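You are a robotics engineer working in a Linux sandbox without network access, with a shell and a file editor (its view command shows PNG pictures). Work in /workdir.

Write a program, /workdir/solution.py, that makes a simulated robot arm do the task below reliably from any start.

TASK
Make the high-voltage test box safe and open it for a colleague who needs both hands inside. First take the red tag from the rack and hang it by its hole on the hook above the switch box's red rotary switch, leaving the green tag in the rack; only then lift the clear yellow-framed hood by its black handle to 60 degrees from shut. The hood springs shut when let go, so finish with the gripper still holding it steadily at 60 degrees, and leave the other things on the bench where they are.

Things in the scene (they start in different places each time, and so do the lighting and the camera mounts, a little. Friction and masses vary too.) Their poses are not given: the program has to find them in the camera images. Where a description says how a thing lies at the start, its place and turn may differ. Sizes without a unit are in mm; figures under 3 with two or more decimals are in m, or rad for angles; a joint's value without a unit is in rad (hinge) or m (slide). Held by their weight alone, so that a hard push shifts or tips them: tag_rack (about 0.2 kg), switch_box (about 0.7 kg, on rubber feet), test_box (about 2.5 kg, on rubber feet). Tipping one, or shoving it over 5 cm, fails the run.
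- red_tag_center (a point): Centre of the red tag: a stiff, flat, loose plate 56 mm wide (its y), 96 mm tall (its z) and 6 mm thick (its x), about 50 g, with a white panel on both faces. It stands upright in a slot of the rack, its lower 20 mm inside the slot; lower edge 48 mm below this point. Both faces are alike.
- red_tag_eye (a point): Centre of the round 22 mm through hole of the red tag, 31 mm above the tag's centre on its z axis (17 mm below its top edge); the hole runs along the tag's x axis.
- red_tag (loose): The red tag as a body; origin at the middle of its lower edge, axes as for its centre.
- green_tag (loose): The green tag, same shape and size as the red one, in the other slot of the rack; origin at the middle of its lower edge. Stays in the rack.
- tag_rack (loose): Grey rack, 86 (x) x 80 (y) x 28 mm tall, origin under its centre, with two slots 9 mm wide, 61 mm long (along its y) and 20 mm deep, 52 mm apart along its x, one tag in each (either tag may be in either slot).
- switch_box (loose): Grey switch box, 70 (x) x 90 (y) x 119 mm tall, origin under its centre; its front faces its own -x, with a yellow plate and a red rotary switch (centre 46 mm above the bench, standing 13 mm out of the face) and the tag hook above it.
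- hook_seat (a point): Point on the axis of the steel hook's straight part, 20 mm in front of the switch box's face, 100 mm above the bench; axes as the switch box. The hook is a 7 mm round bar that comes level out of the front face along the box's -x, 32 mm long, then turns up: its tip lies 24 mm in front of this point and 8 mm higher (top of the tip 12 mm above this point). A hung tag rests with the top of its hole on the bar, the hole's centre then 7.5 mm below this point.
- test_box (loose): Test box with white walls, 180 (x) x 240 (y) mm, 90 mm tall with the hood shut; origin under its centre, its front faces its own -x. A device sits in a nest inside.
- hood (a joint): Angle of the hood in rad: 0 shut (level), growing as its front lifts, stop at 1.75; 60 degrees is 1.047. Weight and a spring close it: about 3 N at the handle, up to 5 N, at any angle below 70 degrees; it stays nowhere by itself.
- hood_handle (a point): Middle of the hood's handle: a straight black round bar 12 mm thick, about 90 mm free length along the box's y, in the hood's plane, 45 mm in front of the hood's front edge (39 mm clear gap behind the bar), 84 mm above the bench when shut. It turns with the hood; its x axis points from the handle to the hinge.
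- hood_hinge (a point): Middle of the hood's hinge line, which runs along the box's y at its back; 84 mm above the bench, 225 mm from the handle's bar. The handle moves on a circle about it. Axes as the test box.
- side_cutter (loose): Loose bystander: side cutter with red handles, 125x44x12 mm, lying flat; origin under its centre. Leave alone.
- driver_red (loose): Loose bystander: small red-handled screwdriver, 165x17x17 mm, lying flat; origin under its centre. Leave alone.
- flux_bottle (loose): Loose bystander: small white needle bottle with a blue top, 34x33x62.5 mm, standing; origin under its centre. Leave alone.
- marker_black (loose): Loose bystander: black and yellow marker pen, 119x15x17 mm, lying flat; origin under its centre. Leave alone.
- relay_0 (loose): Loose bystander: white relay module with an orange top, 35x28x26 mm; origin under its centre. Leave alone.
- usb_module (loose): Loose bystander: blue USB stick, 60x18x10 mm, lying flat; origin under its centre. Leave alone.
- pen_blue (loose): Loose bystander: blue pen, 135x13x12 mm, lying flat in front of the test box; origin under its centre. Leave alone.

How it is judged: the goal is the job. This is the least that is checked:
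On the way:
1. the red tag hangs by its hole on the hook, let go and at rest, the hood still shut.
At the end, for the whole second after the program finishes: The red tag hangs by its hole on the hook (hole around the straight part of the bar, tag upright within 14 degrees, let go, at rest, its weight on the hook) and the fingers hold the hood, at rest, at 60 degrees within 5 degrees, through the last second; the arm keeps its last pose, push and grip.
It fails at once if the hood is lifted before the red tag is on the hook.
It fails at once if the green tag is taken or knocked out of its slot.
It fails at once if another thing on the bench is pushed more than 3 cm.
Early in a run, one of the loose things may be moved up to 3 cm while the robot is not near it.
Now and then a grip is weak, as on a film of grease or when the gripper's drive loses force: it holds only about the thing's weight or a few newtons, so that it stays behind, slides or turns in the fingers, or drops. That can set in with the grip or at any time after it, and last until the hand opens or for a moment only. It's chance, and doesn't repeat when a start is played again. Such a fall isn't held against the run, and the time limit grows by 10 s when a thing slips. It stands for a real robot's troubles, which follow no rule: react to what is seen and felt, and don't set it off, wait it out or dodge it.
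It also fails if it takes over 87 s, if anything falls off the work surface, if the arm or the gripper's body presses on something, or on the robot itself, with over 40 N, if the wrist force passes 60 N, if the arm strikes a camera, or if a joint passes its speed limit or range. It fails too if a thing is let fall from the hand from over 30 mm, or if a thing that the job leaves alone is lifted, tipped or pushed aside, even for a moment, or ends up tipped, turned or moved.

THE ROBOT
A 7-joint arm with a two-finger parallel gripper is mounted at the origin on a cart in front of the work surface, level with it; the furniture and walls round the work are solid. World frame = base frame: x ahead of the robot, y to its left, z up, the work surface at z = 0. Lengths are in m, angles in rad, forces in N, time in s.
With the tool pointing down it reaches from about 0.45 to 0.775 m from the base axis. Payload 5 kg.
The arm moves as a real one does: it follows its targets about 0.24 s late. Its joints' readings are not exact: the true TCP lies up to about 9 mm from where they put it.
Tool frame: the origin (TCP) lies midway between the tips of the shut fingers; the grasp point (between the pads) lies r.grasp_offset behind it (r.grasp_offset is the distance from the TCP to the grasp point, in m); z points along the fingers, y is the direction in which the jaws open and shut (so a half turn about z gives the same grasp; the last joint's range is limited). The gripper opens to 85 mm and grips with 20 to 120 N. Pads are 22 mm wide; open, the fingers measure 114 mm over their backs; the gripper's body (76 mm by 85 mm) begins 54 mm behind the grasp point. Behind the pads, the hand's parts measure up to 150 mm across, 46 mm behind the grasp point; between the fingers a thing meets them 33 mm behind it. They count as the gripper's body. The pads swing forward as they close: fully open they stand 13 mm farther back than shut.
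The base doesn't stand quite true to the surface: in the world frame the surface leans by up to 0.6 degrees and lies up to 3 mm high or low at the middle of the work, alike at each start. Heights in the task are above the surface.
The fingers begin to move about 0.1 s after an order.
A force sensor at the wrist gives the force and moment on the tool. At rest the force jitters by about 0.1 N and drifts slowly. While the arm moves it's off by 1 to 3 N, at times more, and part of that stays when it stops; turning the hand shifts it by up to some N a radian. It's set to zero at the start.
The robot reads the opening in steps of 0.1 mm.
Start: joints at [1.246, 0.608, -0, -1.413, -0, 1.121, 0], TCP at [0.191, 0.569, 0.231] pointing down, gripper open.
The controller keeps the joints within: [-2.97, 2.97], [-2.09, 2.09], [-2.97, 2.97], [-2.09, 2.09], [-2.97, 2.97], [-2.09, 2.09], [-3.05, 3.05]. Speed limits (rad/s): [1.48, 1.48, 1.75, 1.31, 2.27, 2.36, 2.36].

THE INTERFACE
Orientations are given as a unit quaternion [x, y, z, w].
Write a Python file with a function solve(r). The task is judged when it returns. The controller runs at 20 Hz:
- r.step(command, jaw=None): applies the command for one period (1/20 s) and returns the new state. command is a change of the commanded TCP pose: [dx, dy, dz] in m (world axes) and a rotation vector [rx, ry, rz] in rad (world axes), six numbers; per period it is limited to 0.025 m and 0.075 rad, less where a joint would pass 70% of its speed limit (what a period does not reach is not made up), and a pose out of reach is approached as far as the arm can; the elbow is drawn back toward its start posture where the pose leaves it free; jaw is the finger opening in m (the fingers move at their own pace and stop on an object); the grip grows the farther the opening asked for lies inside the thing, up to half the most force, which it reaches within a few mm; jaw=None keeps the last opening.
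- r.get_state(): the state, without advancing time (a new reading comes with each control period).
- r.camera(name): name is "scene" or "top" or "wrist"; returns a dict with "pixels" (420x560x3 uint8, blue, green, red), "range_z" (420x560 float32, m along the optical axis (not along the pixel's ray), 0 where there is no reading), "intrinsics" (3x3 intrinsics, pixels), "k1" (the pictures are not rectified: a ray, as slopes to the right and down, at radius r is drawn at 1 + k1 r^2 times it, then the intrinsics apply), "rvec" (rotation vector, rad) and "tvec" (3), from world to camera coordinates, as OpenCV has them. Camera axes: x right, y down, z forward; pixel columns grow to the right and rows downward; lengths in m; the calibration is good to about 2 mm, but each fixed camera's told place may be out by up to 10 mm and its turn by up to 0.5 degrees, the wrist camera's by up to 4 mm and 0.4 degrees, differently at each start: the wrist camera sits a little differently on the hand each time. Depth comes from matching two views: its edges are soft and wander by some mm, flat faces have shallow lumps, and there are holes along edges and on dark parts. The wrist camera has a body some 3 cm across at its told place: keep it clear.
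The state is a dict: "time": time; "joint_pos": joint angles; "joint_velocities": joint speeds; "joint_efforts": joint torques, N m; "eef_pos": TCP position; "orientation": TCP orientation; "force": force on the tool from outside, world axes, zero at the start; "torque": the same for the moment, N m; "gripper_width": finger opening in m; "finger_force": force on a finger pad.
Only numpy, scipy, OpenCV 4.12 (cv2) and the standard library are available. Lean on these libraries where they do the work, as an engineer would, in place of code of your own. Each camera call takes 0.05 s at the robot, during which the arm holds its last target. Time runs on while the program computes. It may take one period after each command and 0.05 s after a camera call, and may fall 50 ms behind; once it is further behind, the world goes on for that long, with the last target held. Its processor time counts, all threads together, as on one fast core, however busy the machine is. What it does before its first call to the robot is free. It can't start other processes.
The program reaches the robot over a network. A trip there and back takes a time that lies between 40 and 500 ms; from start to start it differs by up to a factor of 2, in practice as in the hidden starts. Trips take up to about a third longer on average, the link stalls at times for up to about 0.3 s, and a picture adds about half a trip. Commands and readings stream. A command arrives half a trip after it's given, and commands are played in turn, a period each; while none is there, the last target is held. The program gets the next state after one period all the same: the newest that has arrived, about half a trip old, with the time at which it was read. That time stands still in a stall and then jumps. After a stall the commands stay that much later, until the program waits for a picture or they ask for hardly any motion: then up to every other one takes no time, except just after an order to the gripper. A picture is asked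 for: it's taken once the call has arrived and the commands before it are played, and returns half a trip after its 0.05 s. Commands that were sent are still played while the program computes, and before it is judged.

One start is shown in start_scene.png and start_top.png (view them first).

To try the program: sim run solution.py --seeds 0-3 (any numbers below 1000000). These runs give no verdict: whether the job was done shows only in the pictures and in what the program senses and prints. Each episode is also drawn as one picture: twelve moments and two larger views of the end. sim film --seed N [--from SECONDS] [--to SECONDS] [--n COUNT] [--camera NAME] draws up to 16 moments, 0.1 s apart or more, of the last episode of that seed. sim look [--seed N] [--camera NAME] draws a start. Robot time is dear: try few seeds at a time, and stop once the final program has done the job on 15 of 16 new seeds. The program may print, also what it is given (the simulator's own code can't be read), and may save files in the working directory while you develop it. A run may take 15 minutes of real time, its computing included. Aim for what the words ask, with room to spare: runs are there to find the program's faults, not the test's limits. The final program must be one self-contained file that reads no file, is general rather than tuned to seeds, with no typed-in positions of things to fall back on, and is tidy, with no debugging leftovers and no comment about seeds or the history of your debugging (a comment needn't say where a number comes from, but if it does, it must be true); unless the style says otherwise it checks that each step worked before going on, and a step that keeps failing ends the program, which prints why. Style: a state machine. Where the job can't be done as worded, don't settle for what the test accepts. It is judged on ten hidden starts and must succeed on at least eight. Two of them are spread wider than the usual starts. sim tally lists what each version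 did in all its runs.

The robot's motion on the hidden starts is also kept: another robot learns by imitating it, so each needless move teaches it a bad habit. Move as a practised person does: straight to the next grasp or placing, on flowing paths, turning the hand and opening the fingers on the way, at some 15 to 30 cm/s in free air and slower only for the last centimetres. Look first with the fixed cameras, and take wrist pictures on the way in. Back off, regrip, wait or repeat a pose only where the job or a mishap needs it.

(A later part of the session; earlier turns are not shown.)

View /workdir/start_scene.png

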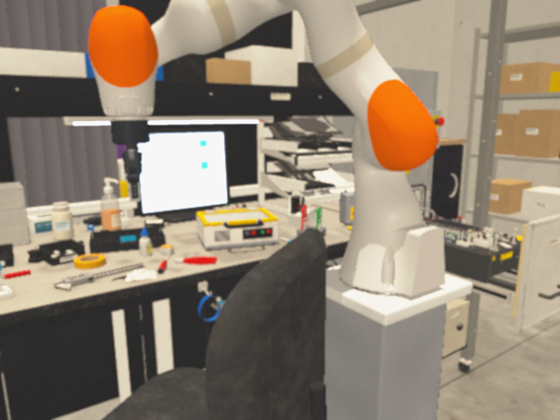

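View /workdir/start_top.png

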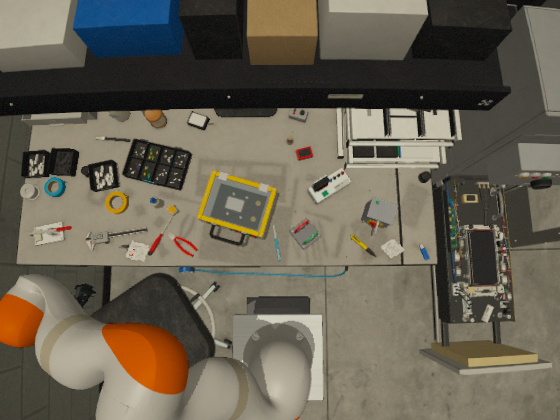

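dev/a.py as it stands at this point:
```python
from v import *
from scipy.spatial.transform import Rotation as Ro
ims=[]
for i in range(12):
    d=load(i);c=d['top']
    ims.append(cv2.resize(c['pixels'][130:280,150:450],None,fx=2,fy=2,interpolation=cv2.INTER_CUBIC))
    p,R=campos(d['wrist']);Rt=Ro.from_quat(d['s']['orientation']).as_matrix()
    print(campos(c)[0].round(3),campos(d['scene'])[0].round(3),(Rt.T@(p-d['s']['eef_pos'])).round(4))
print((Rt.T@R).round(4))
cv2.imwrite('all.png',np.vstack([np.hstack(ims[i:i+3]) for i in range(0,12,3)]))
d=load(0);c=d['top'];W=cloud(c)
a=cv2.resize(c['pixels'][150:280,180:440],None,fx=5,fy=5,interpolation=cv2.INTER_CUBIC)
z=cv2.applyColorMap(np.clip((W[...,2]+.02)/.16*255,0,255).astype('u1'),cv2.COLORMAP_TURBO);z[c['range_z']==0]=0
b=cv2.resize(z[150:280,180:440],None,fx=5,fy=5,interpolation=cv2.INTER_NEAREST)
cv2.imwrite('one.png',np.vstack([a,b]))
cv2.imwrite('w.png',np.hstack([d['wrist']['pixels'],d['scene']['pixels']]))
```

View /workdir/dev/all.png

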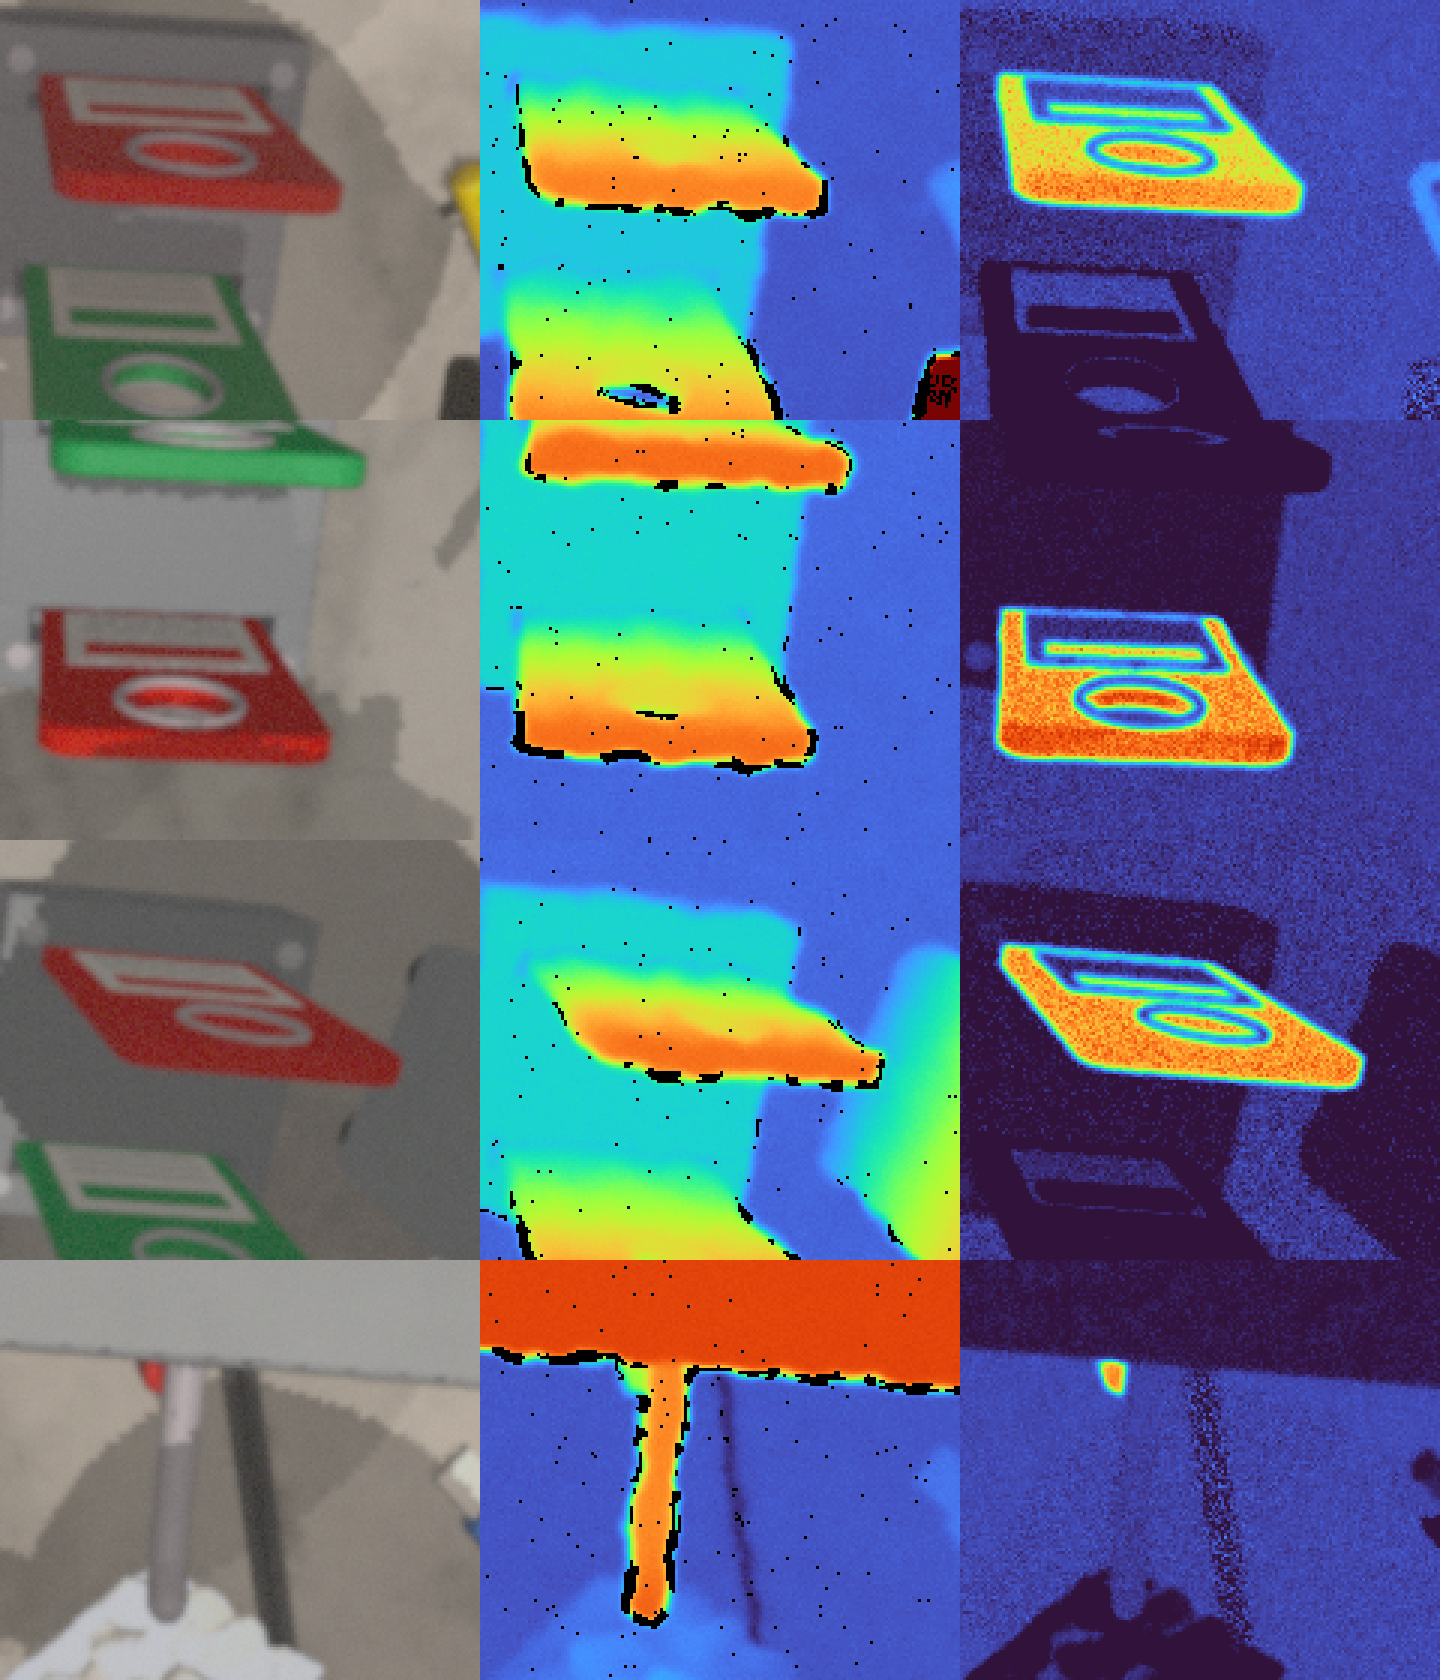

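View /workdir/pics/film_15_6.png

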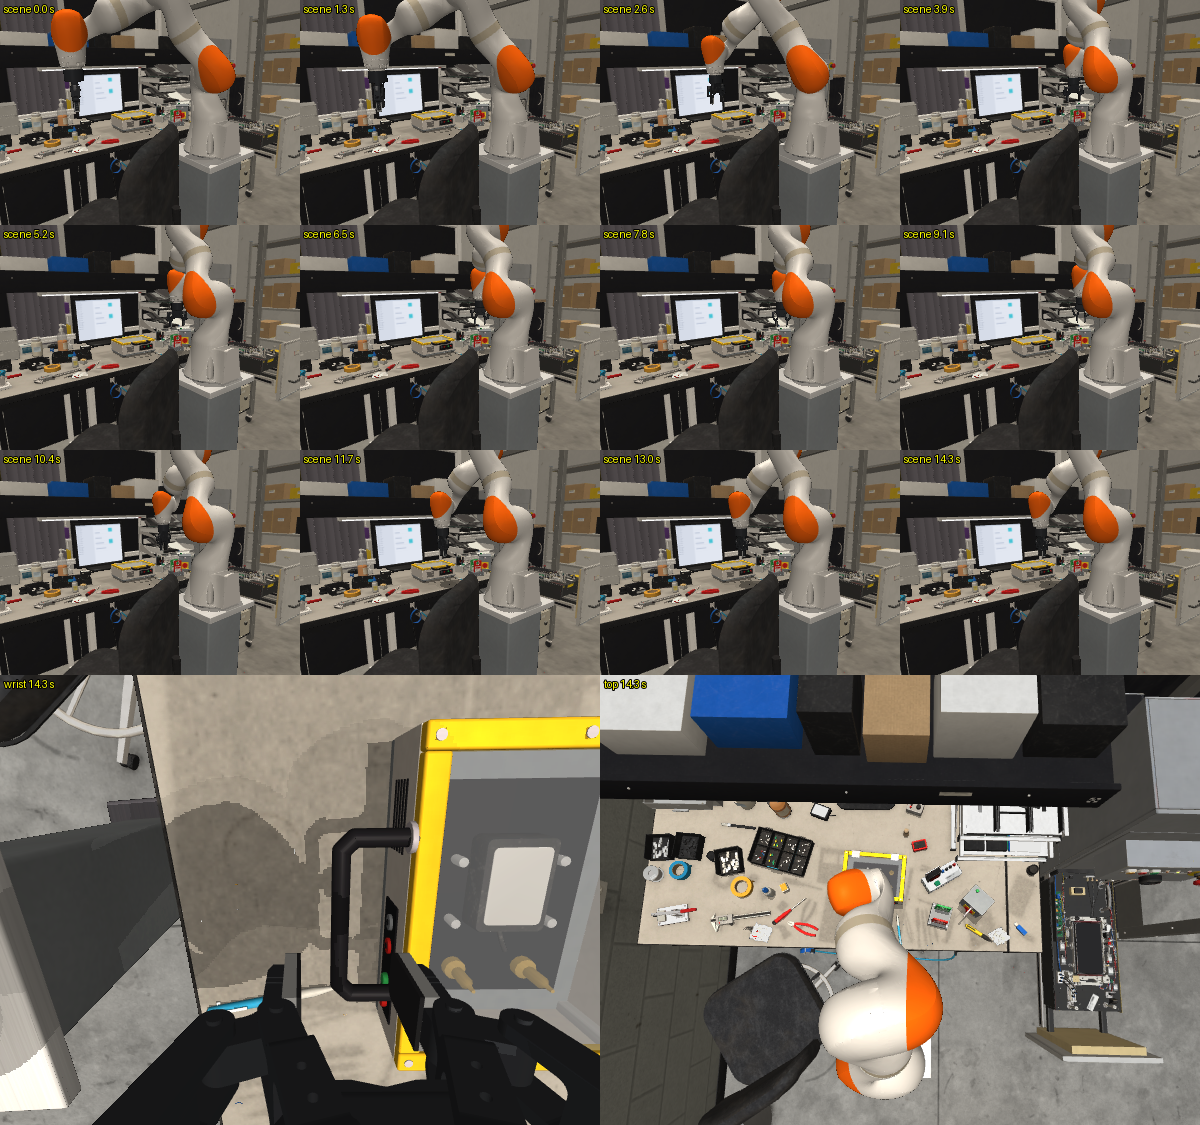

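```bash
cd /workdir/dev; cat > p1.py <<'E'
"""Hang the red tag on the switch box's hook, then lift the test box's hood and hold it.

The top camera gives rough places; wrist pictures on the way in refine them. The tag is
gripped across its width, which leaves its hole free, and is steered by the hole and the
hook as seen in one and the same picture. The hood's round handle turns between the pads
while the hand carries it along the arc about the hinge.

Frames are 4x4 matrices in the world; lengths are in m, angles in rad.
"""
import cv2
import numpy as np
from scipy.ndimage import uniform_filter1d
from scipy.optimize import least_squares
from scipy.spatial.transform import Rotation

cv2.setNumThreads(1)

# The things. The tag's frame lies at the centre of its hole.
TAG_HALF = np.array([0.003, 0.028, 0.048])
TAG_EYE = 0.031                     # hole above the tag's centre
TAG_CORNER = 0.006
TAG_TOP = TAG_HALF[2] - TAG_EYE     # top edge above the hole
TAG_BOTTOM = TAG_HALF[2] + TAG_EYE  # lower edge below the hole
HOLE_RADIUS = 0.011
EYE_IN_RACK = 0.087                 # hole above the bench
SLOT_PITCH = 0.052
SWITCH_BOX = np.array([0.070, 0.090, 0.119])
HOOK_SEAT = np.array([-0.055, 0.0, -0.019])     # from the middle of the switch box's top
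HUNG_DROP = 0.0075                  # hole of a hung tag below the hook's axis
TEST_BOX = np.array([0.180, 0.240, 0.090])
HANDLE = np.array([-0.135, 0.0, -0.006])        # from the middle of the shut hood's top
HANDLE_RADIUS = 0.006
HINGE_RADIUS = 0.225
HOOD_GOAL = np.radians(60)

# The robot.
PERIOD = 0.05
SHOULDER = np.array([0.0, 0.0, 0.36])
UPPER_ARM, FOREARM, WRIST_TO_TCP = 0.42, 0.40, 0.30
WRIST_RANGE = (0.435, 0.78)         # shoulder-to-wrist distances that keep the elbow in range
PAD_HALF_WIDTH = 0.011
OPEN_PAD_HEEL = -0.0505             # tool z of the rear end of a fully open pad
FLIP = np.diag([1.0, -1.0, -1.0])


class StepFailed(Exception):
    """A step did not work out; the message says why."""


# ---------------------------------------------------------------- geometry

def frame(position=(0, 0, 0), yaw=0.0, pitch=0.0, roll=0.0):
    return frame_of(Rotation.from_euler("ZYX", [yaw, pitch, roll]).as_matrix(), position)


def frame_of(rotation, position):
    result = np.eye(4)
    result[:3, :3], result[:3, 3] = rotation, position
    return result


def to_world(pose, points):
    return np.asarray(points) @ pose[:3, :3].T + pose[:3, 3]


def to_local(pose, points):
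    return (np.asarray(points) - pose[:3, 3]) @ pose[:3, :3]


def heading(pose):
    """Yaw of a frame, taken from its y axis so that pitch does not matter."""
    return np.arctan2(-pose[0, 1], pose[1, 1])


def wrap(angle, period=2 * np.pi):
    return (angle + period / 2) % period - period / 2


def facing_away(yaw, position):
    """Of yaw and its half turn, the one that points away from the robot."""
    azimuth = np.arctan2(position[1], position[0])
    return azimuth + wrap(yaw - azimuth, np.pi)


def box_distance(points, half):
    """Signed distance from a centred box of any dimension."""
    excess = np.abs(points) - half
    return np.linalg.norm(np.maximum(excess, 0), axis=-1) + np.minimum(excess.max(axis=-1), 0)


def thin_out(items, count):
    return items[::max(1, len(items) // count)]


# ---------------------------------------------------------------- pictures

class View:
    """One picture, with a world point behind every pixel (NaN where depth is missing)."""

    _slopes = {}

    def __init__(self, shot, correction=np.eye(4)):
        self.bgr = shot["pixels"]
        self.depth = np.where(shot["range_z"] > 0, shot["range_z"], np.float32(np.nan))
        self.matrix = np.asarray(shot["intrinsics"], float)
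        self.k1 = shot["k1"]
        rotation = Rotation.from_rotvec(np.array(shot["rvec"])).as_matrix()
        self.pose = np.linalg.inv(frame_of(rotation, shot["tvec"])) @ correction
        self.origin = self.pose[:3, 3]
        self.rays = self._pixel_slopes() @ self.pose[:3, :3].T.astype(np.float32)
        self.points = self.rays * self.depth[..., None] + self.origin.astype(np.float32)

    def _pixel_slopes(self):
        key = (self.k1, self.matrix.tobytes())
        if key not in self._slopes:
            height, width = self.depth.shape
            x, y = cv2.initInverseRectificationMap(
                self.matrix, np.array([self.k1, 0, 0, 0]), None, np.eye(3), (width, height), cv2.CV_32FC1)
            self._slopes[key] = np.dstack([x, y, np.ones_like(x)])
        return self._slopes[key]

    def project(self, points):
        local = to_local(self.pose, points)
        slopes = local[:, :2] / local[:, 2:]
        slopes *= 1 + self.k1 * (slopes ** 2).sum(axis=1, keepdims=True)
        return slopes * self.matrix[[0, 1], [0, 1]] + self.matrix[:2, 2]

    def at_height(self, where, height):
        """Where the rays of the chosen pixels meet a level plane."""
        rays = self.rays[where]
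        return self.origin + rays * ((height - self.origin[2]) / rays[:, 2:])

    def dominance(self, channel):
        """How far one colour channel (0 blue, 1 green, 2 red) outweighs the other two."""
        planes = list(cv2.split(self.bgr))
        own = planes.pop(channel).astype(np.float32)
        return (own - np.maximum(*planes)) / (own + 10)

    def free_outline(self, mask):
        """Pixels (u, v) of a blob's outline, less those cut by the frame or by nearer things."""
        contours, _ = cv2.findContours(mask.astype(np.uint8), cv2.RETR_EXTERNAL, cv2.CHAIN_APPROX_NONE)
        u, v = np.vstack(contours)[:, 0].T
        depth = np.nan_to_num(self.depth, nan=9.0)
        window = np.ones((11, 11), np.uint8)
        own = cv2.erode(np.where(mask, depth, np.float32(9)), window)[v, u]
        other = cv2.erode(np.where(mask, np.float32(9), depth), window)[v, u]
        height, width = mask.shape
        keep = (other > own - 0.003) & (u > 2) & (v > 2) & (u < width - 3) & (v < height - 3)
        return np.c_[u, v][keep]


def blobs(mask, min_area):
    count, labels, stats, _ = cv2.connectedComponentsWithStats(mask.astype(np.uint8))
    return [labels == i for i in range(1, count) if stats[i, cv2.CC_STAT_AREA] >= min_area]


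def morph(mask, operation, size):
    return cv2.morphologyEx(mask.astype(np.uint8), operation, np.ones((size, size), np.uint8)) > 0


def valid(points):
    return points[np.isfinite(points[:, 0])].astype(float)


def pad_offset(view, tool, opening):
    """Error of the wrist camera's told place, in tool axes, from the two open pads it sees."""
    points = to_local(tool, valid(view.points[view.depth < 0.2]))
    offsets = []
    for side in (-1, 1):
        x, y, z = (points * [1, side, 1]).T
        pad = (z > -0.044) & (z < -0.022) & (np.abs(y - opening / 2) < 0.012)
        if pad.sum() < 100:
            raise StepFailed("the wrist camera does not see the finger pads")
        edge = np.percentile(x[pad], 90)
        face = np.median(y[pad & (x < edge - 0.004) & (x > edge - 0.014) & (y < opening / 2 + 0.006)])
        rim = (y > face + 0.0015) & (y < face + 0.005)
        edge = np.median(x[pad & rim])
        heel = np.median(z[rim & (np.abs(x - edge + 0.005) < 0.003) & (np.abs(z - OPEN_PAD_HEEL) < 0.008)])
        offsets.append([edge - PAD_HALF_WIDTH, side * (face - opening / 2), heel - OPEN_PAD_HEEL])
    if not np.all(np.abs(offsets) < 0.008):
        raise StepFailed("the finger pads do not look as expected")
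    return np.mean(offsets, axis=0)


# ---------------------------------------------------------------- rough places, from the top camera

def heights_above_bench(view):
    """Height of every pixel above the fitted bench plane; NaN outside the arm's reach."""
    x, y, z = np.moveaxis(view.points, -1, 0)
    within = (x > 0.2) & (np.hypot(x, y) < 0.9)
    bench = thin_out(valid(view.points[within & (np.abs(z) < 0.04)]), 2000)
    if len(bench) < 200:
        raise StepFailed("the bench is not in view")
    design = np.c_[bench[:, :2], np.ones(len(bench))]
    near = np.ones(len(bench), bool)
    for band in (0.015, 0.008, 0.005, 0.005):
        a, b, c = np.linalg.lstsq(design[near], bench[near, 2], rcond=None)[0]
        near = np.abs(design @ [a, b, c] - bench[:, 2]) < band
    return np.where(within, z - (a * x + b * y + c), np.nan)


def spot_box(view, heights, size, name):
    """Frame at the middle of the flat top that best matches a box, its front toward the robot."""
    tops = morph(np.abs(heights - size[2]) < 0.014, cv2.MORPH_OPEN, 3)
    found = []
    for blob in blobs(tops, 100):
        centre, sides, angle = cv2.minAreaRect(view.points[blob][:, :2])
        yaw = np.radians(angle + (90 if sides[0] > sides[1] else 0))
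        misfit = np.abs(np.sort(sides) / size[:2] - 1).sum() + 20 * abs(np.median(heights[blob]) - size[2])
        found.append((misfit, centre, yaw))
    misfit, centre, yaw = min(found, default=(np.inf, None, None))
    if misfit > 0.55:
        raise StepFailed(f"the {name} is not in the top picture")
    return frame([*centre, size[2]], facing_away(yaw, centre))


def spot_switch_box(view, heights):
    """The switch box's top is nearly square, so its red switch settles which side is the front."""
    top = spot_box(view, heights, SWITCH_BOX, "switch box")
    red = to_local(top, view.at_height(view.dominance(2) > 0.35, 0.046))[:, :2]
    red = red[np.linalg.norm(red, axis=1) < 0.062]
    if len(red) < 4:
        return top
    back = -np.median(red, axis=0)
    return top @ frame(yaw=np.round(np.arctan2(back[1], back[0]) / (np.pi / 2)) * np.pi / 2)


def spot_racked_tag(view):
    """The red tag is the red strip that stands one slot away from a like green strip."""
    def strips(mask):
        for blob in blobs(morph(mask, cv2.MORPH_CLOSE, 3), 15):
            points = view.at_height(blob, EYE_IN_RACK)[:, :2]
            centre = points.mean(axis=0)
            along = np.linalg.svd(points - centre, full_matrices=False)[2][0]
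            if 0.04 < np.ptp(points @ along) < 0.10 and np.linalg.norm(centre) < 0.9:
                yield centre, along

    near_bench = ~(view.points[..., 2] > 0.2)
    greens = list(strips((view.dominance(1) > 0.15) & near_bench))
    pairs = [(abs(np.linalg.norm(red - green) - SLOT_PITCH), tuple(red), tuple(green - red))
             for red, _ in strips((view.dominance(2) > 0.3) & near_bench) for green, _ in greens]
    misfit, centre, across = min(pairs, default=(np.inf, None, None))
    if misfit > 0.02:
        raise StepFailed("the rack with its two tags is not in the top picture")
    return frame([*centre, EYE_IN_RACK], facing_away(np.arctan2(across[1], across[0]), centre))


# ---------------------------------------------------------------- exact poses, from the wrist camera

def tag_distance(local):
    """Signed distance from the tag's surface, for points in its frame."""
    outline = box_distance(local[:, 1:] + [0, TAG_EYE], TAG_HALF[1:] - TAG_CORNER) - TAG_CORNER
    in_plane = np.maximum(outline, HOLE_RADIUS - np.linalg.norm(local[:, 1:], axis=1))
    excess = np.c_[np.abs(local[:, 0]) - TAG_HALF[0], in_plane]
    return np.linalg.norm(np.maximum(excess, 0), axis=1) + np.minimum(excess.max(axis=1), 0)


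def tag_rim():
    """Points round both faces of the tag, in its frame."""
    arc = np.linspace(0, np.pi / 2, 4)
    corner = TAG_HALF[1:] + TAG_CORNER * (np.c_[np.cos(arc), np.sin(arc)] - 1)
    return np.array([[x * TAG_HALF[0], y * across, z * up - TAG_EYE]
                     for x in (-1, 1) for y in (-1, 1) for z in (-1, 1) for across, up in corner])


TAG_RIM = tag_rim()


def red_blob(view, guess, margin):
    """The largest red patch that lies within a margin of where the tag is thought to be."""
    red = view.dominance(2) > 0.36
    away = tag_distance(to_local(guess, view.points[red])) > margin
    patches = []
    for blob in blobs(red, 300):
        inside = blob[red] & np.isfinite(view.depth[red])
        patches.append(((inside & ~away).sum() if away[inside].mean() < 0.5 else 0, blob))
    area, blob = max(patches, key=lambda patch: patch[0], default=(0, None))
    if area < 300:
        raise StepFailed("the red tag is not where it was expected")
    return blob


def fit_tag(view, blob, guess):
    """Pose of the tag that matches a red patch's depth points and its outline."""
    surface = thin_out(valid(view.points[morph(blob, cv2.MORPH_ERODE, 5)]), 250)
    hull = cv2.convexHull(cv2.findNonZero(blob.astype(np.uint8)))
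    outline = np.array([pixel for pixel in thin_out(view.free_outline(blob), 150).astype(float)
                        if cv2.pointPolygonTest(hull, pixel, True) < 1.5])
    if len(surface) < 30 or len(outline) < 20:
        raise StepFailed("too little of the red tag shows")

    def pose(change):
        return guess @ frame_of(cv2.Rodrigues(change[3:])[0], change[:3])

    def misfit(change):
        tag = pose(change)
        rim = view.project(to_world(tag, TAG_RIM))
        corners = rim[cv2.convexHull(rim.astype(np.float32), returnPoints=False)[:, 0]]
        sides = np.roll(corners, -1, axis=0) - corners
        normals = np.c_[sides[:, 1], -sides[:, 0]] / np.linalg.norm(sides, axis=1, keepdims=True)
        outside = (outline @ normals.T - (corners * normals).sum(axis=1)).max(axis=1) + 0.5
        return np.r_[tag_distance(to_local(tag, surface)) / 0.0007, outside / 0.7]

    change = np.zeros(6)
    for loss in ("soft_l1", "cauchy"):
        fit = least_squares(misfit, change, loss=loss, x_scale=[0.001] * 3 + [0.03] * 3, ftol=1e-3, max_nfev=25)
        change = fit.x
    if min(np.mean(np.abs(part) < 2.5) for part in np.split(fit.fun, [len(surface)])) < 0.6:
        raise StepFailed("the red patch does not have the tag's shape")
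    return pose(change)


def measure_tag(view, guess, margin):
    """Pose of a roughly upright tag that is within a margin of a guess."""
    blob = red_blob(view, guess, margin)
    local = to_local(guess, valid(view.points[morph(blob, cv2.MORPH_ERODE, 5)]))
    shift = [np.median(local[:, 0]), np.percentile(local[:, 1], [3, 97]).mean(),
             np.percentile(local[:, 2], 97) - TAG_TOP]
    return fit_tag(view, blob, guess @ frame(shift))


def measure_top(view, guess, size, name):
    """Frame at the middle of a box's flat top, from as much of its outline as is in view."""
    local = view.points - guess[:3, 3].astype(np.float32)
    near = np.hypot(local[..., 0], local[..., 1]) < np.hypot(*size[:2]) / 2 + 0.05
    level = local[..., 2][near & (np.abs(local[..., 2]) < 0.014)]
    if len(level) < 2000:
        raise StepFailed(f"the {name} is not under the wrist camera")
    mask = morph(near & (np.abs(local[..., 2] - np.median(level)) < 0.006), cv2.MORPH_CLOSE, 5)
    blob = max(blobs(morph(mask, cv2.MORPH_OPEN, 29), 1000), key=np.count_nonzero, default=None)
    if blob is None:
        raise StepFailed(f"the {name} shows no flat top")
    inner = thin_out(valid(view.points[blob]), 150)
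    height = np.median(inner[:, 2])
    u, v = thin_out(view.free_outline(blob), 200).T
    edge = view.at_height((v, u), height)

    def pose(change):
        return frame([guess[0, 3] + change[0], guess[1, 3] + change[1], height], heading(guess) + change[2])

    def misfit(change):
        top, half = pose(change), size[:2] / 2 - change[3]
        return np.r_[box_distance(to_local(top, edge)[:, :2], half),
                     np.maximum(box_distance(to_local(top, inner)[:, :2], half), 0),
                     change[3] - 0.0005] / 0.001

    change = np.zeros(4)
    for loss in ("linear", "cauchy"):
        fit = least_squares(misfit, change, loss=loss, x_scale=[0.001, 0.001, 0.02, 0.001], ftol=1e-3, max_nfev=25)
        change = fit.x
    if len(edge) < 40 or np.mean(np.abs(fit.fun[:len(edge)]) < 2.5) < 0.6:
        raise StepFailed(f"the outline in view is not the {name}'s")
    return pose(change)


def measure_hook(view, guess):
    """Frame at the hook's seat, placed by the switch box's top and checked against the bar."""
    top = measure_top(view, guess @ frame(-HOOK_SEAT), SWITCH_BOX, "switch box")
    hook = top @ frame(HOOK_SEAT)
    x, y, z = to_local(hook, valid(view.points[np.abs(view.points[..., 2] - hook[2, 3] - 0.005) < 0.008])).T
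    bar = (x > -0.024) & (x < 0.010) & (np.abs(y) < 0.009)
    if bar.sum() < 40:
        raise StepFailed("no hook shows in front of the switch box")
    return hook @ frame([0, np.median(y[bar]) / 2, 0])


def measure_bar(view, guess, span, margin):
    """Centre of the handle's bar, which runs along the guess's y axis and shows over a span of it."""
    local = to_local(guess, valid(view.points[::2, ::2].reshape(-1, 3)))
    local = local[(local[:, 1] > span[0]) & (local[:, 1] < span[1])][:, ::2]
    section = thin_out(local[np.linalg.norm(local, axis=1) < HANDLE_RADIUS + margin], 200)
    if len(section) < 20:
        raise StepFailed("the hood's handle is not where it was expected")
    middle = np.median(section, axis=0)
    sight = middle - to_local(guess, view.origin)[::2]
    start = middle + 0.8 * HANDLE_RADIUS * sight / np.linalg.norm(sight)
    fit = least_squares(lambda centre: np.r_[np.linalg.norm(section - centre, axis=1) - HANDLE_RADIUS,
                                             centre - start] / 0.0007, start, loss="cauchy", x_scale=0.001)
    return to_world(guess, [fit.x[0], 0, fit.x[1]])


def measure_handle(view, guess):
    """Frame at the middle of the shut hood's handle, with the test box's axes."""
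    handle = measure_top(view, guess @ frame(-HANDLE), TEST_BOX, "hood") @ frame(HANDLE)
    return frame_of(handle[:3, :3], measure_bar(view, handle, (-0.03, 0.03), 0.008))
E
cat > t1.py <<'E'
from p1 import *
import pickle,time
np.set_printoptions(suppress=True,linewidth=200,precision=4)
def sh(T): return np.r_[T[:3,3]*1000,np.degrees(Rotation.from_matrix(T[:3,:3]).as_euler('ZYX'))].round(1)
for i in range(12):
    d=pickle.load(open(f'g{i}.pkl','rb'));t=time.time();v=View(d['top']);h=heights_above_bench(v)
    print(sh(spot_box(v,h,TEST_BOX,'')@frame(HANDLE))[:4],sh(spot_switch_box(v,h))[:4],sh(spot_racked_tag(v))[:4],round(time.time()-t,3),end=' ')
    tool=frame_of(Rotation.from_quat(d['s']['orientation']).as_matrix(),d['s']['eef_pos'])
    print((pad_offset(View(d['wrist']),tool,d['s']['gripper_width'])*1000).round(1))
ims=[]
for i in range(3):
    log,pics=pickle.load(open(f'x{i}.pkl','rb'));v=View(pics[0]);h=heights_above_bench(v)
    H=spot_box(v,h,TEST_BOX,'')@frame(HANDLE);S=spot_switch_box(v,h)@frame(HOOK_SEAT);T=spot_racked_tag(v)
    for k,g,f in((1,T,lambda v,g:measure_tag(v,g,.05)),(2,T,lambda v,g:measure_tag(v,g,.05)),(3,S,measure_hook),(4,S,measure_hook),(5,H,measure_handle),(6,H,measure_handle)):
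        t=time.time();v=View(pics[k]);t1=time.time();m=f(v,g);t2=time.time();print(k,sh(g),sh(m),round(t1-t,3),round(t2-t1,3),end=' ')
        e=[]
        for a in np.arange(8)*np.pi/4:
            try:e.append(np.abs(sh(f(v,m@frame([.04*np.cos(a),.04*np.sin(a),0],.2*(-1)**int(a*4/np.pi+.1))))-sh(m)).max().round(1))
            except StepFailed as x:e.append(-1)
        print(np.array(e))
        if k%2==0:
            im=cv2.resize(v.bgr,None,fx=2,fy=2)
            if k==2: P=np.vstack([TAG_RIM,[[s*.003,.011*np.cos(a),.011*np.sin(a)] for a in np.arange(0,6.28,.4) for s in(1,)]])
            elif k==4: P=[[0,0,0],[-.012,0,0],[-.024,0,.008],[.02,.045,.019],[.02,-.045,.019],[.02,0,.019]]
            else: P=[[0,0,0],[0,.045,0],[0,-.045,0],[.045,.12,.006],[.045,0,.006]]
            for p in v.project(to_world(m,P)): cv2.circle(im,tuple((p*2+.5).round().astype(int)),2,(255,255,0),-1)
            ims.append(im[0:600,400:1100])
cv2.imwrite('all.png',np.vstack([np.hstack(ims[i:i+3]) for i in(0,3,6)]))
E
OMP_NUM_THREADS=1 python3 t1.py
```

View /workdir/dev/all.png

```text
Traceback (most recent call last):
  File "/workdir/dev/t1.py", line 7, in <module>
    print(sh(spot_box(v,h,TEST_BOX,'')@frame(HANDLE))[:4],sh(spot_switch_box(v,h))[:4],sh(spot_racked_tag(v))[:4],round(time.time()-t,3),end=' ')
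             ~~~~~~~~^^^^^^^^^^^^^^^^^
  File "/workdir/dev/p1.py", line 207, in spot_box
    centre, sides, angle = cv2.minAreaRect(view.points[blob][:, :2])
                           ~~~~~~~~~~~~~~~^^^^^^^^^^^^^^^^^^^^^^^^^^
cv2.error: OpenCV(4.12.0) /io/opencv/modules/imgproc/src/convhull.cpp:143: error: (-215:Assertion failed) total >= 0 && (depth == CV_32F || depth == CV_32S) in function 'convexHull'
```

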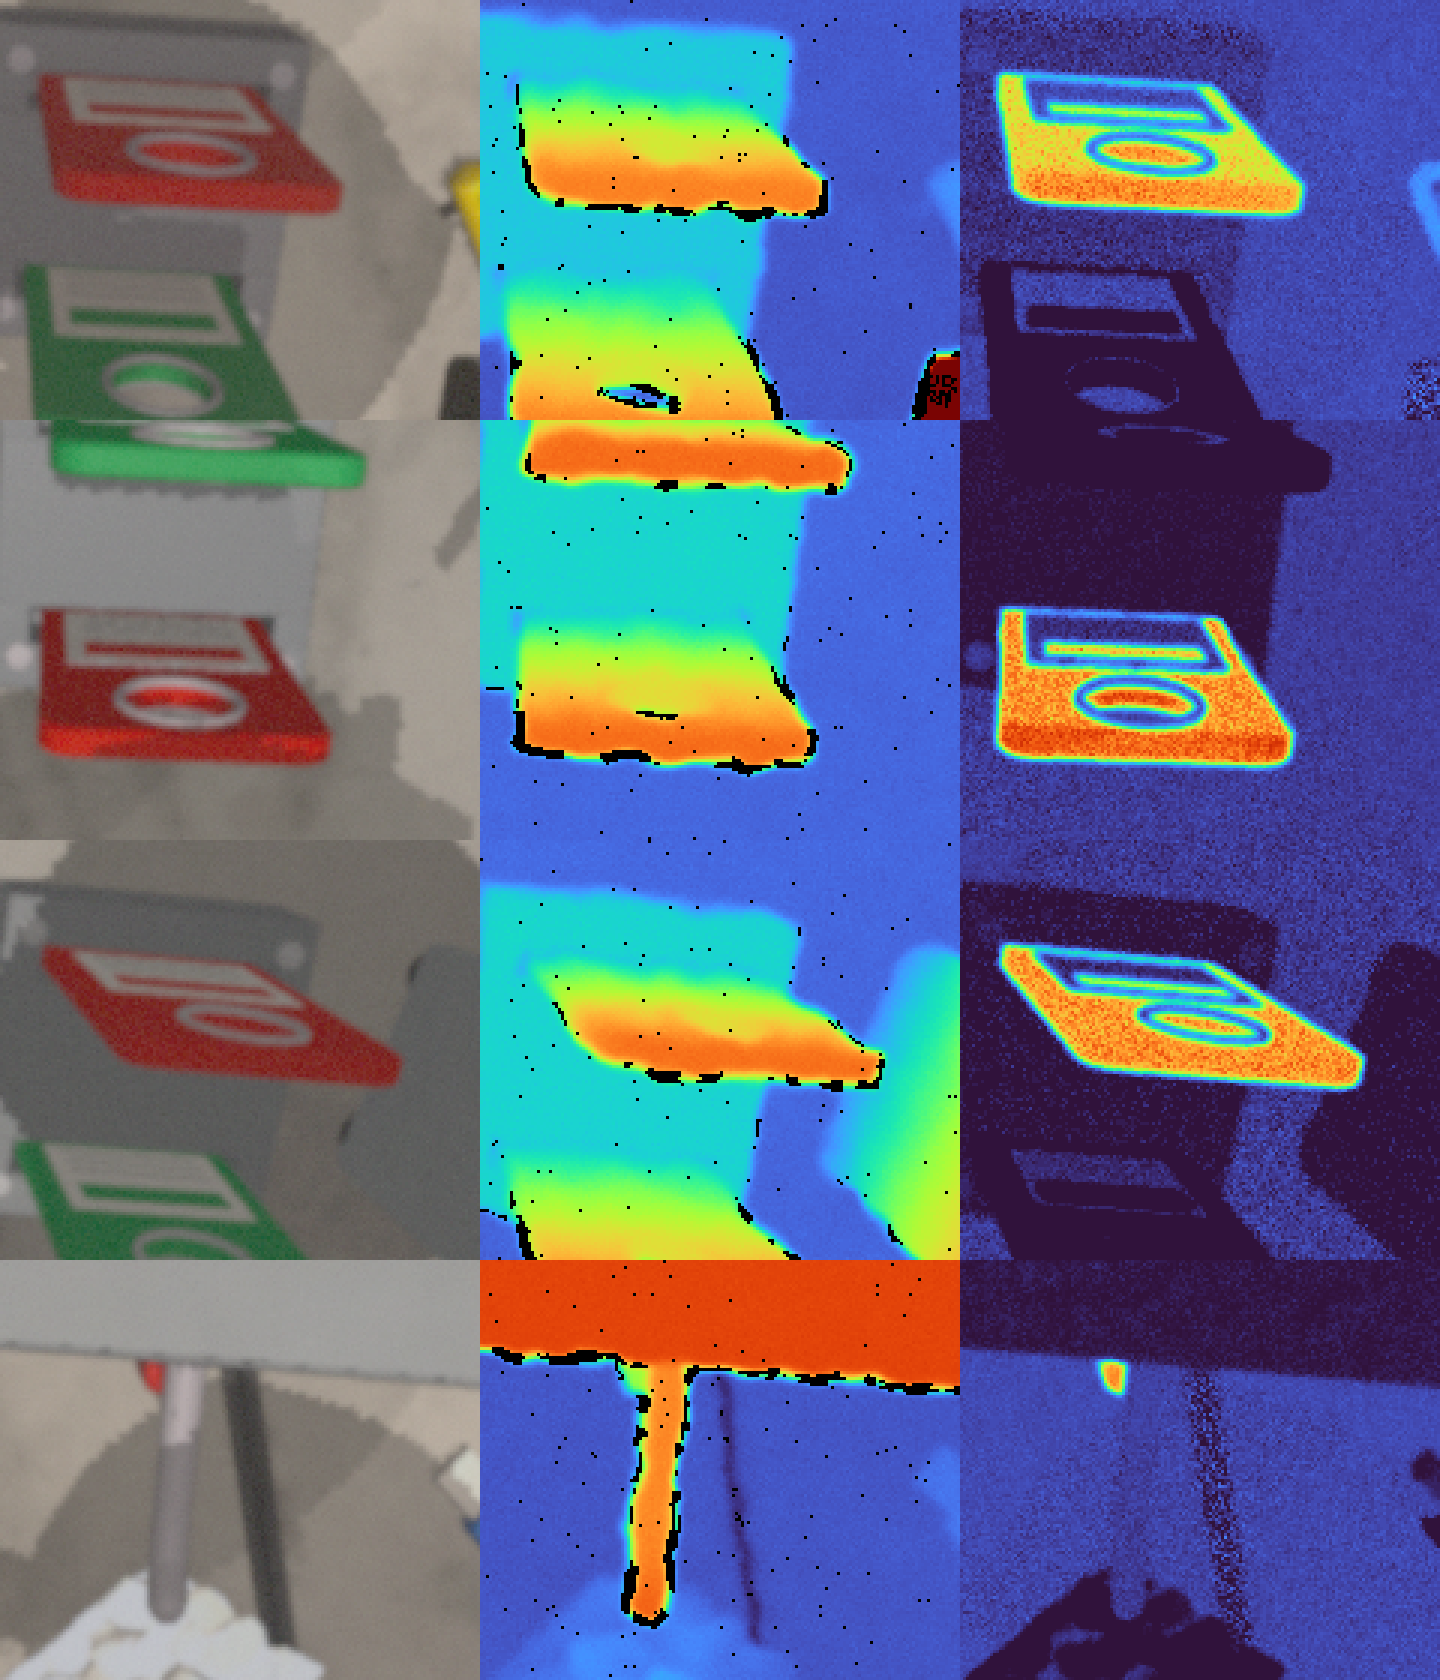

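```bash
cd /workdir/dev; python3 - <<'E'
from p1 import *
import pickle
d=pickle.load(open('g0.pkl','rb'));v=View(d['wrist']);print(d['top']['range_z'].dtype,v.points.dtype,v.project(v.points[[5,400],[7,550]]))
E
sed -i 's/cv2.minAreaRect(view.points\[blob\]\[:, :2\])/cv2.minAreaRect(view.points[blob][:, :2].astype(np.float32))/; s/np.float32(np.nan))$/np.nan).astype(np.float32)/' p1.py; OMP_NUM_THREADS=1 python3 t1.py
```

```text
float32 float32 [[  7.00950254   5.00713224]
 [549.99263579 399.99476442]]
[439.2 189.3  84.   -1.1] [ 496.7 -327.2  119.   -39.7] [471.5 -33.1  87.   48.6] 0.092 [-2.3 -3.1 -1.6]
[376.1 204.7  84.   -3.9] [ 471.3 -411.1  119.   -16.5] [ 525.7 -282.2   87.    -9.4] 0.023 [-3.5  0.9 -1.8]
[458.7  90.3  84.   11.9] [ 487.4 -462.5  119.   -14.5] [ 510.8 -192.7   87.     6.4] 0.025 [-4.1 -0.  -0.8]
[482.7 103.7  84.  -21.2] [ 459.8 -380.9  119.   -30.8] [ 488.8 -164.9   87.    16.6] 0.021 [-1.  -0.1 -1.9]
[406.4 178.2  84.   -7.3] [ 471.8 -506.4  119.   -24.2] [ 559.3 -316.9   87.    -3.5] 0.023 [1.2 0.6 1.6]
[424.6 134.9  84.  -17.4] [ 509.3 -459.5  119.   -11.2] [ 462.3 -207.7   87.     1.5] 0.024 [-0.3 -0.2  2.9]
[460.1  81.7  84.   -4.9] [ 524.6 -315.6  119.   -44.5] [ 430.4 -184.4   87.   -13.5] 0.023 [-1.6  0.8 -2.9]
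[439.3  44.8  84.   21.3] [ 448.6 -409.9  119.   -38.5] [ 414.6 -215.6   87.   -12.7] 0.022 [-1.9 -1.9 -1.9]
[418.2  44.7  84.   13.7] [ 579.3 -420.4  119.   -41.1] [ 461.5 -217.9   87.   -13.5] 0.022 [-1.3 -1.5 -1.5]
[456.3  42.2  84.    7.4] [ 504.4 -353.4  119.   -12.2] [ 436.5 -201.8   87.    -5.9] 0.021 [-1.2  1.3 -1.7]
[457.6 190.2  84.   -4.9] [ 482.2 -291.5  119.   -35.8] [ 490.  -146.8   87.    -3. ] 0.022 [-3.4 -2.9  1.1]
[397.9 122.7  84.   16.5] [ 535.3 -412.6  119.   -32.7] [ 431.5 -277.8   87.   -22.4] 0.024 [-4.4  0.5  0.4]
1 [ 525.7 -282.2   87.    -9.4    0.     0. ] [ 521.6 -292.9   86.6   -8.     0.3   -0.2] 0.004 0.022 [0. 0. 0. 0. 0. 0. 0. 0.]
2 [ 525.7 -282.2   87.    -9.4    0.     0. ] [ 521.4 -293.1   86.3   -8.2    0.4   -0.4] 0.004 0.022 [0. 0. 0. 0. 0. 0. 0. 0.]
3 [ 418.6 -395.5  100.   -16.5    0.     0. ] [ 422.5 -386.4   99.   -18.1    0.     0. ] 0.004 0.015 [0. 0. 0. 0. 0. 0. 0. 0.]
4 [ 418.6 -395.5  100.   -16.5    0.     0. ] [ 422.4 -386.2   99.   -18.1    0.     0. ] 0.004 0.015 [ 0.  0.  0.  0. -1.  0.  0.  0.]
5 [376.1 204.7  84.   -3.9   0.    0. ] [374.4 197.2  84.3  -2.9   0.    0. ] 0.005 0.023 [ 0.3  0.2 -1.  -1.  -1.   0.5  0.4  0.3]
6 [376.1 204.7  84.   -3.9   0.    0. ] [373.8 197.   84.3  -2.8   0.    0. ] 0.004 0.026 [0.  0.  0.  0.  0.  0.  0.3 0.4]
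1 [ 462.3 -207.7   87.     1.5    0.     0. ] [ 473.9 -221.2   82.6    1.8    0.9   -0.5] 0.004 0.023 [0. 0. 0. 0. 0. 0. 0. 0.]
2 [ 462.3 -207.7   87.     1.5    0.     0. ] [ 474.2 -221.    82.9    2.    -0.1   -0.2] 0.005 0.021 [ 0. -1.  0. -1.  0. -1.  0. -1.]
3 [ 455.4 -448.8  100.   -11.2    0.     0. ] [ 458.6 -440.3   95.6  -15.2    0.     0. ] 0.007 0.015 [0. 0. 0. 0. 0. 0. 0. 0.]
4 [ 455.4 -448.8  100.   -11.2    0.     0. ] [ 458.  -440.4   95.5  -15.6    0.     0. ] 0.004 0.016 [0. 0. 0. 0. 0. 0. 0. 0.]
Traceback (most recent call last):
  File "/workdir/dev/t1.py", line 15, in <module>
    t=time.time();v=View(pics[k]);t1=time.time();m=f(v,g);t2=time.time();print(k,sh(g),sh(m),round(t1-t,3),round(t2-t1,3),end=' ')
                                                   ~^^^^^
  File "/workdir/dev/p1.py", line 385, in measure_handle
    return frame_of(handle[:3, :3], measure_bar(view, handle, (-0.03, 0.03), 0.008))
                                    ~~~~~~~~~~~^^^^^^^^^^^^^^^^^^^^^^^^^^^^^^^^^^^^
  File "/workdir/dev/p1.py", line 373, in measure_bar
    raise StepFailed("the hood's handle is not where it was expected")
p1.StepFailed: the hood's handle is not where it was expected
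```

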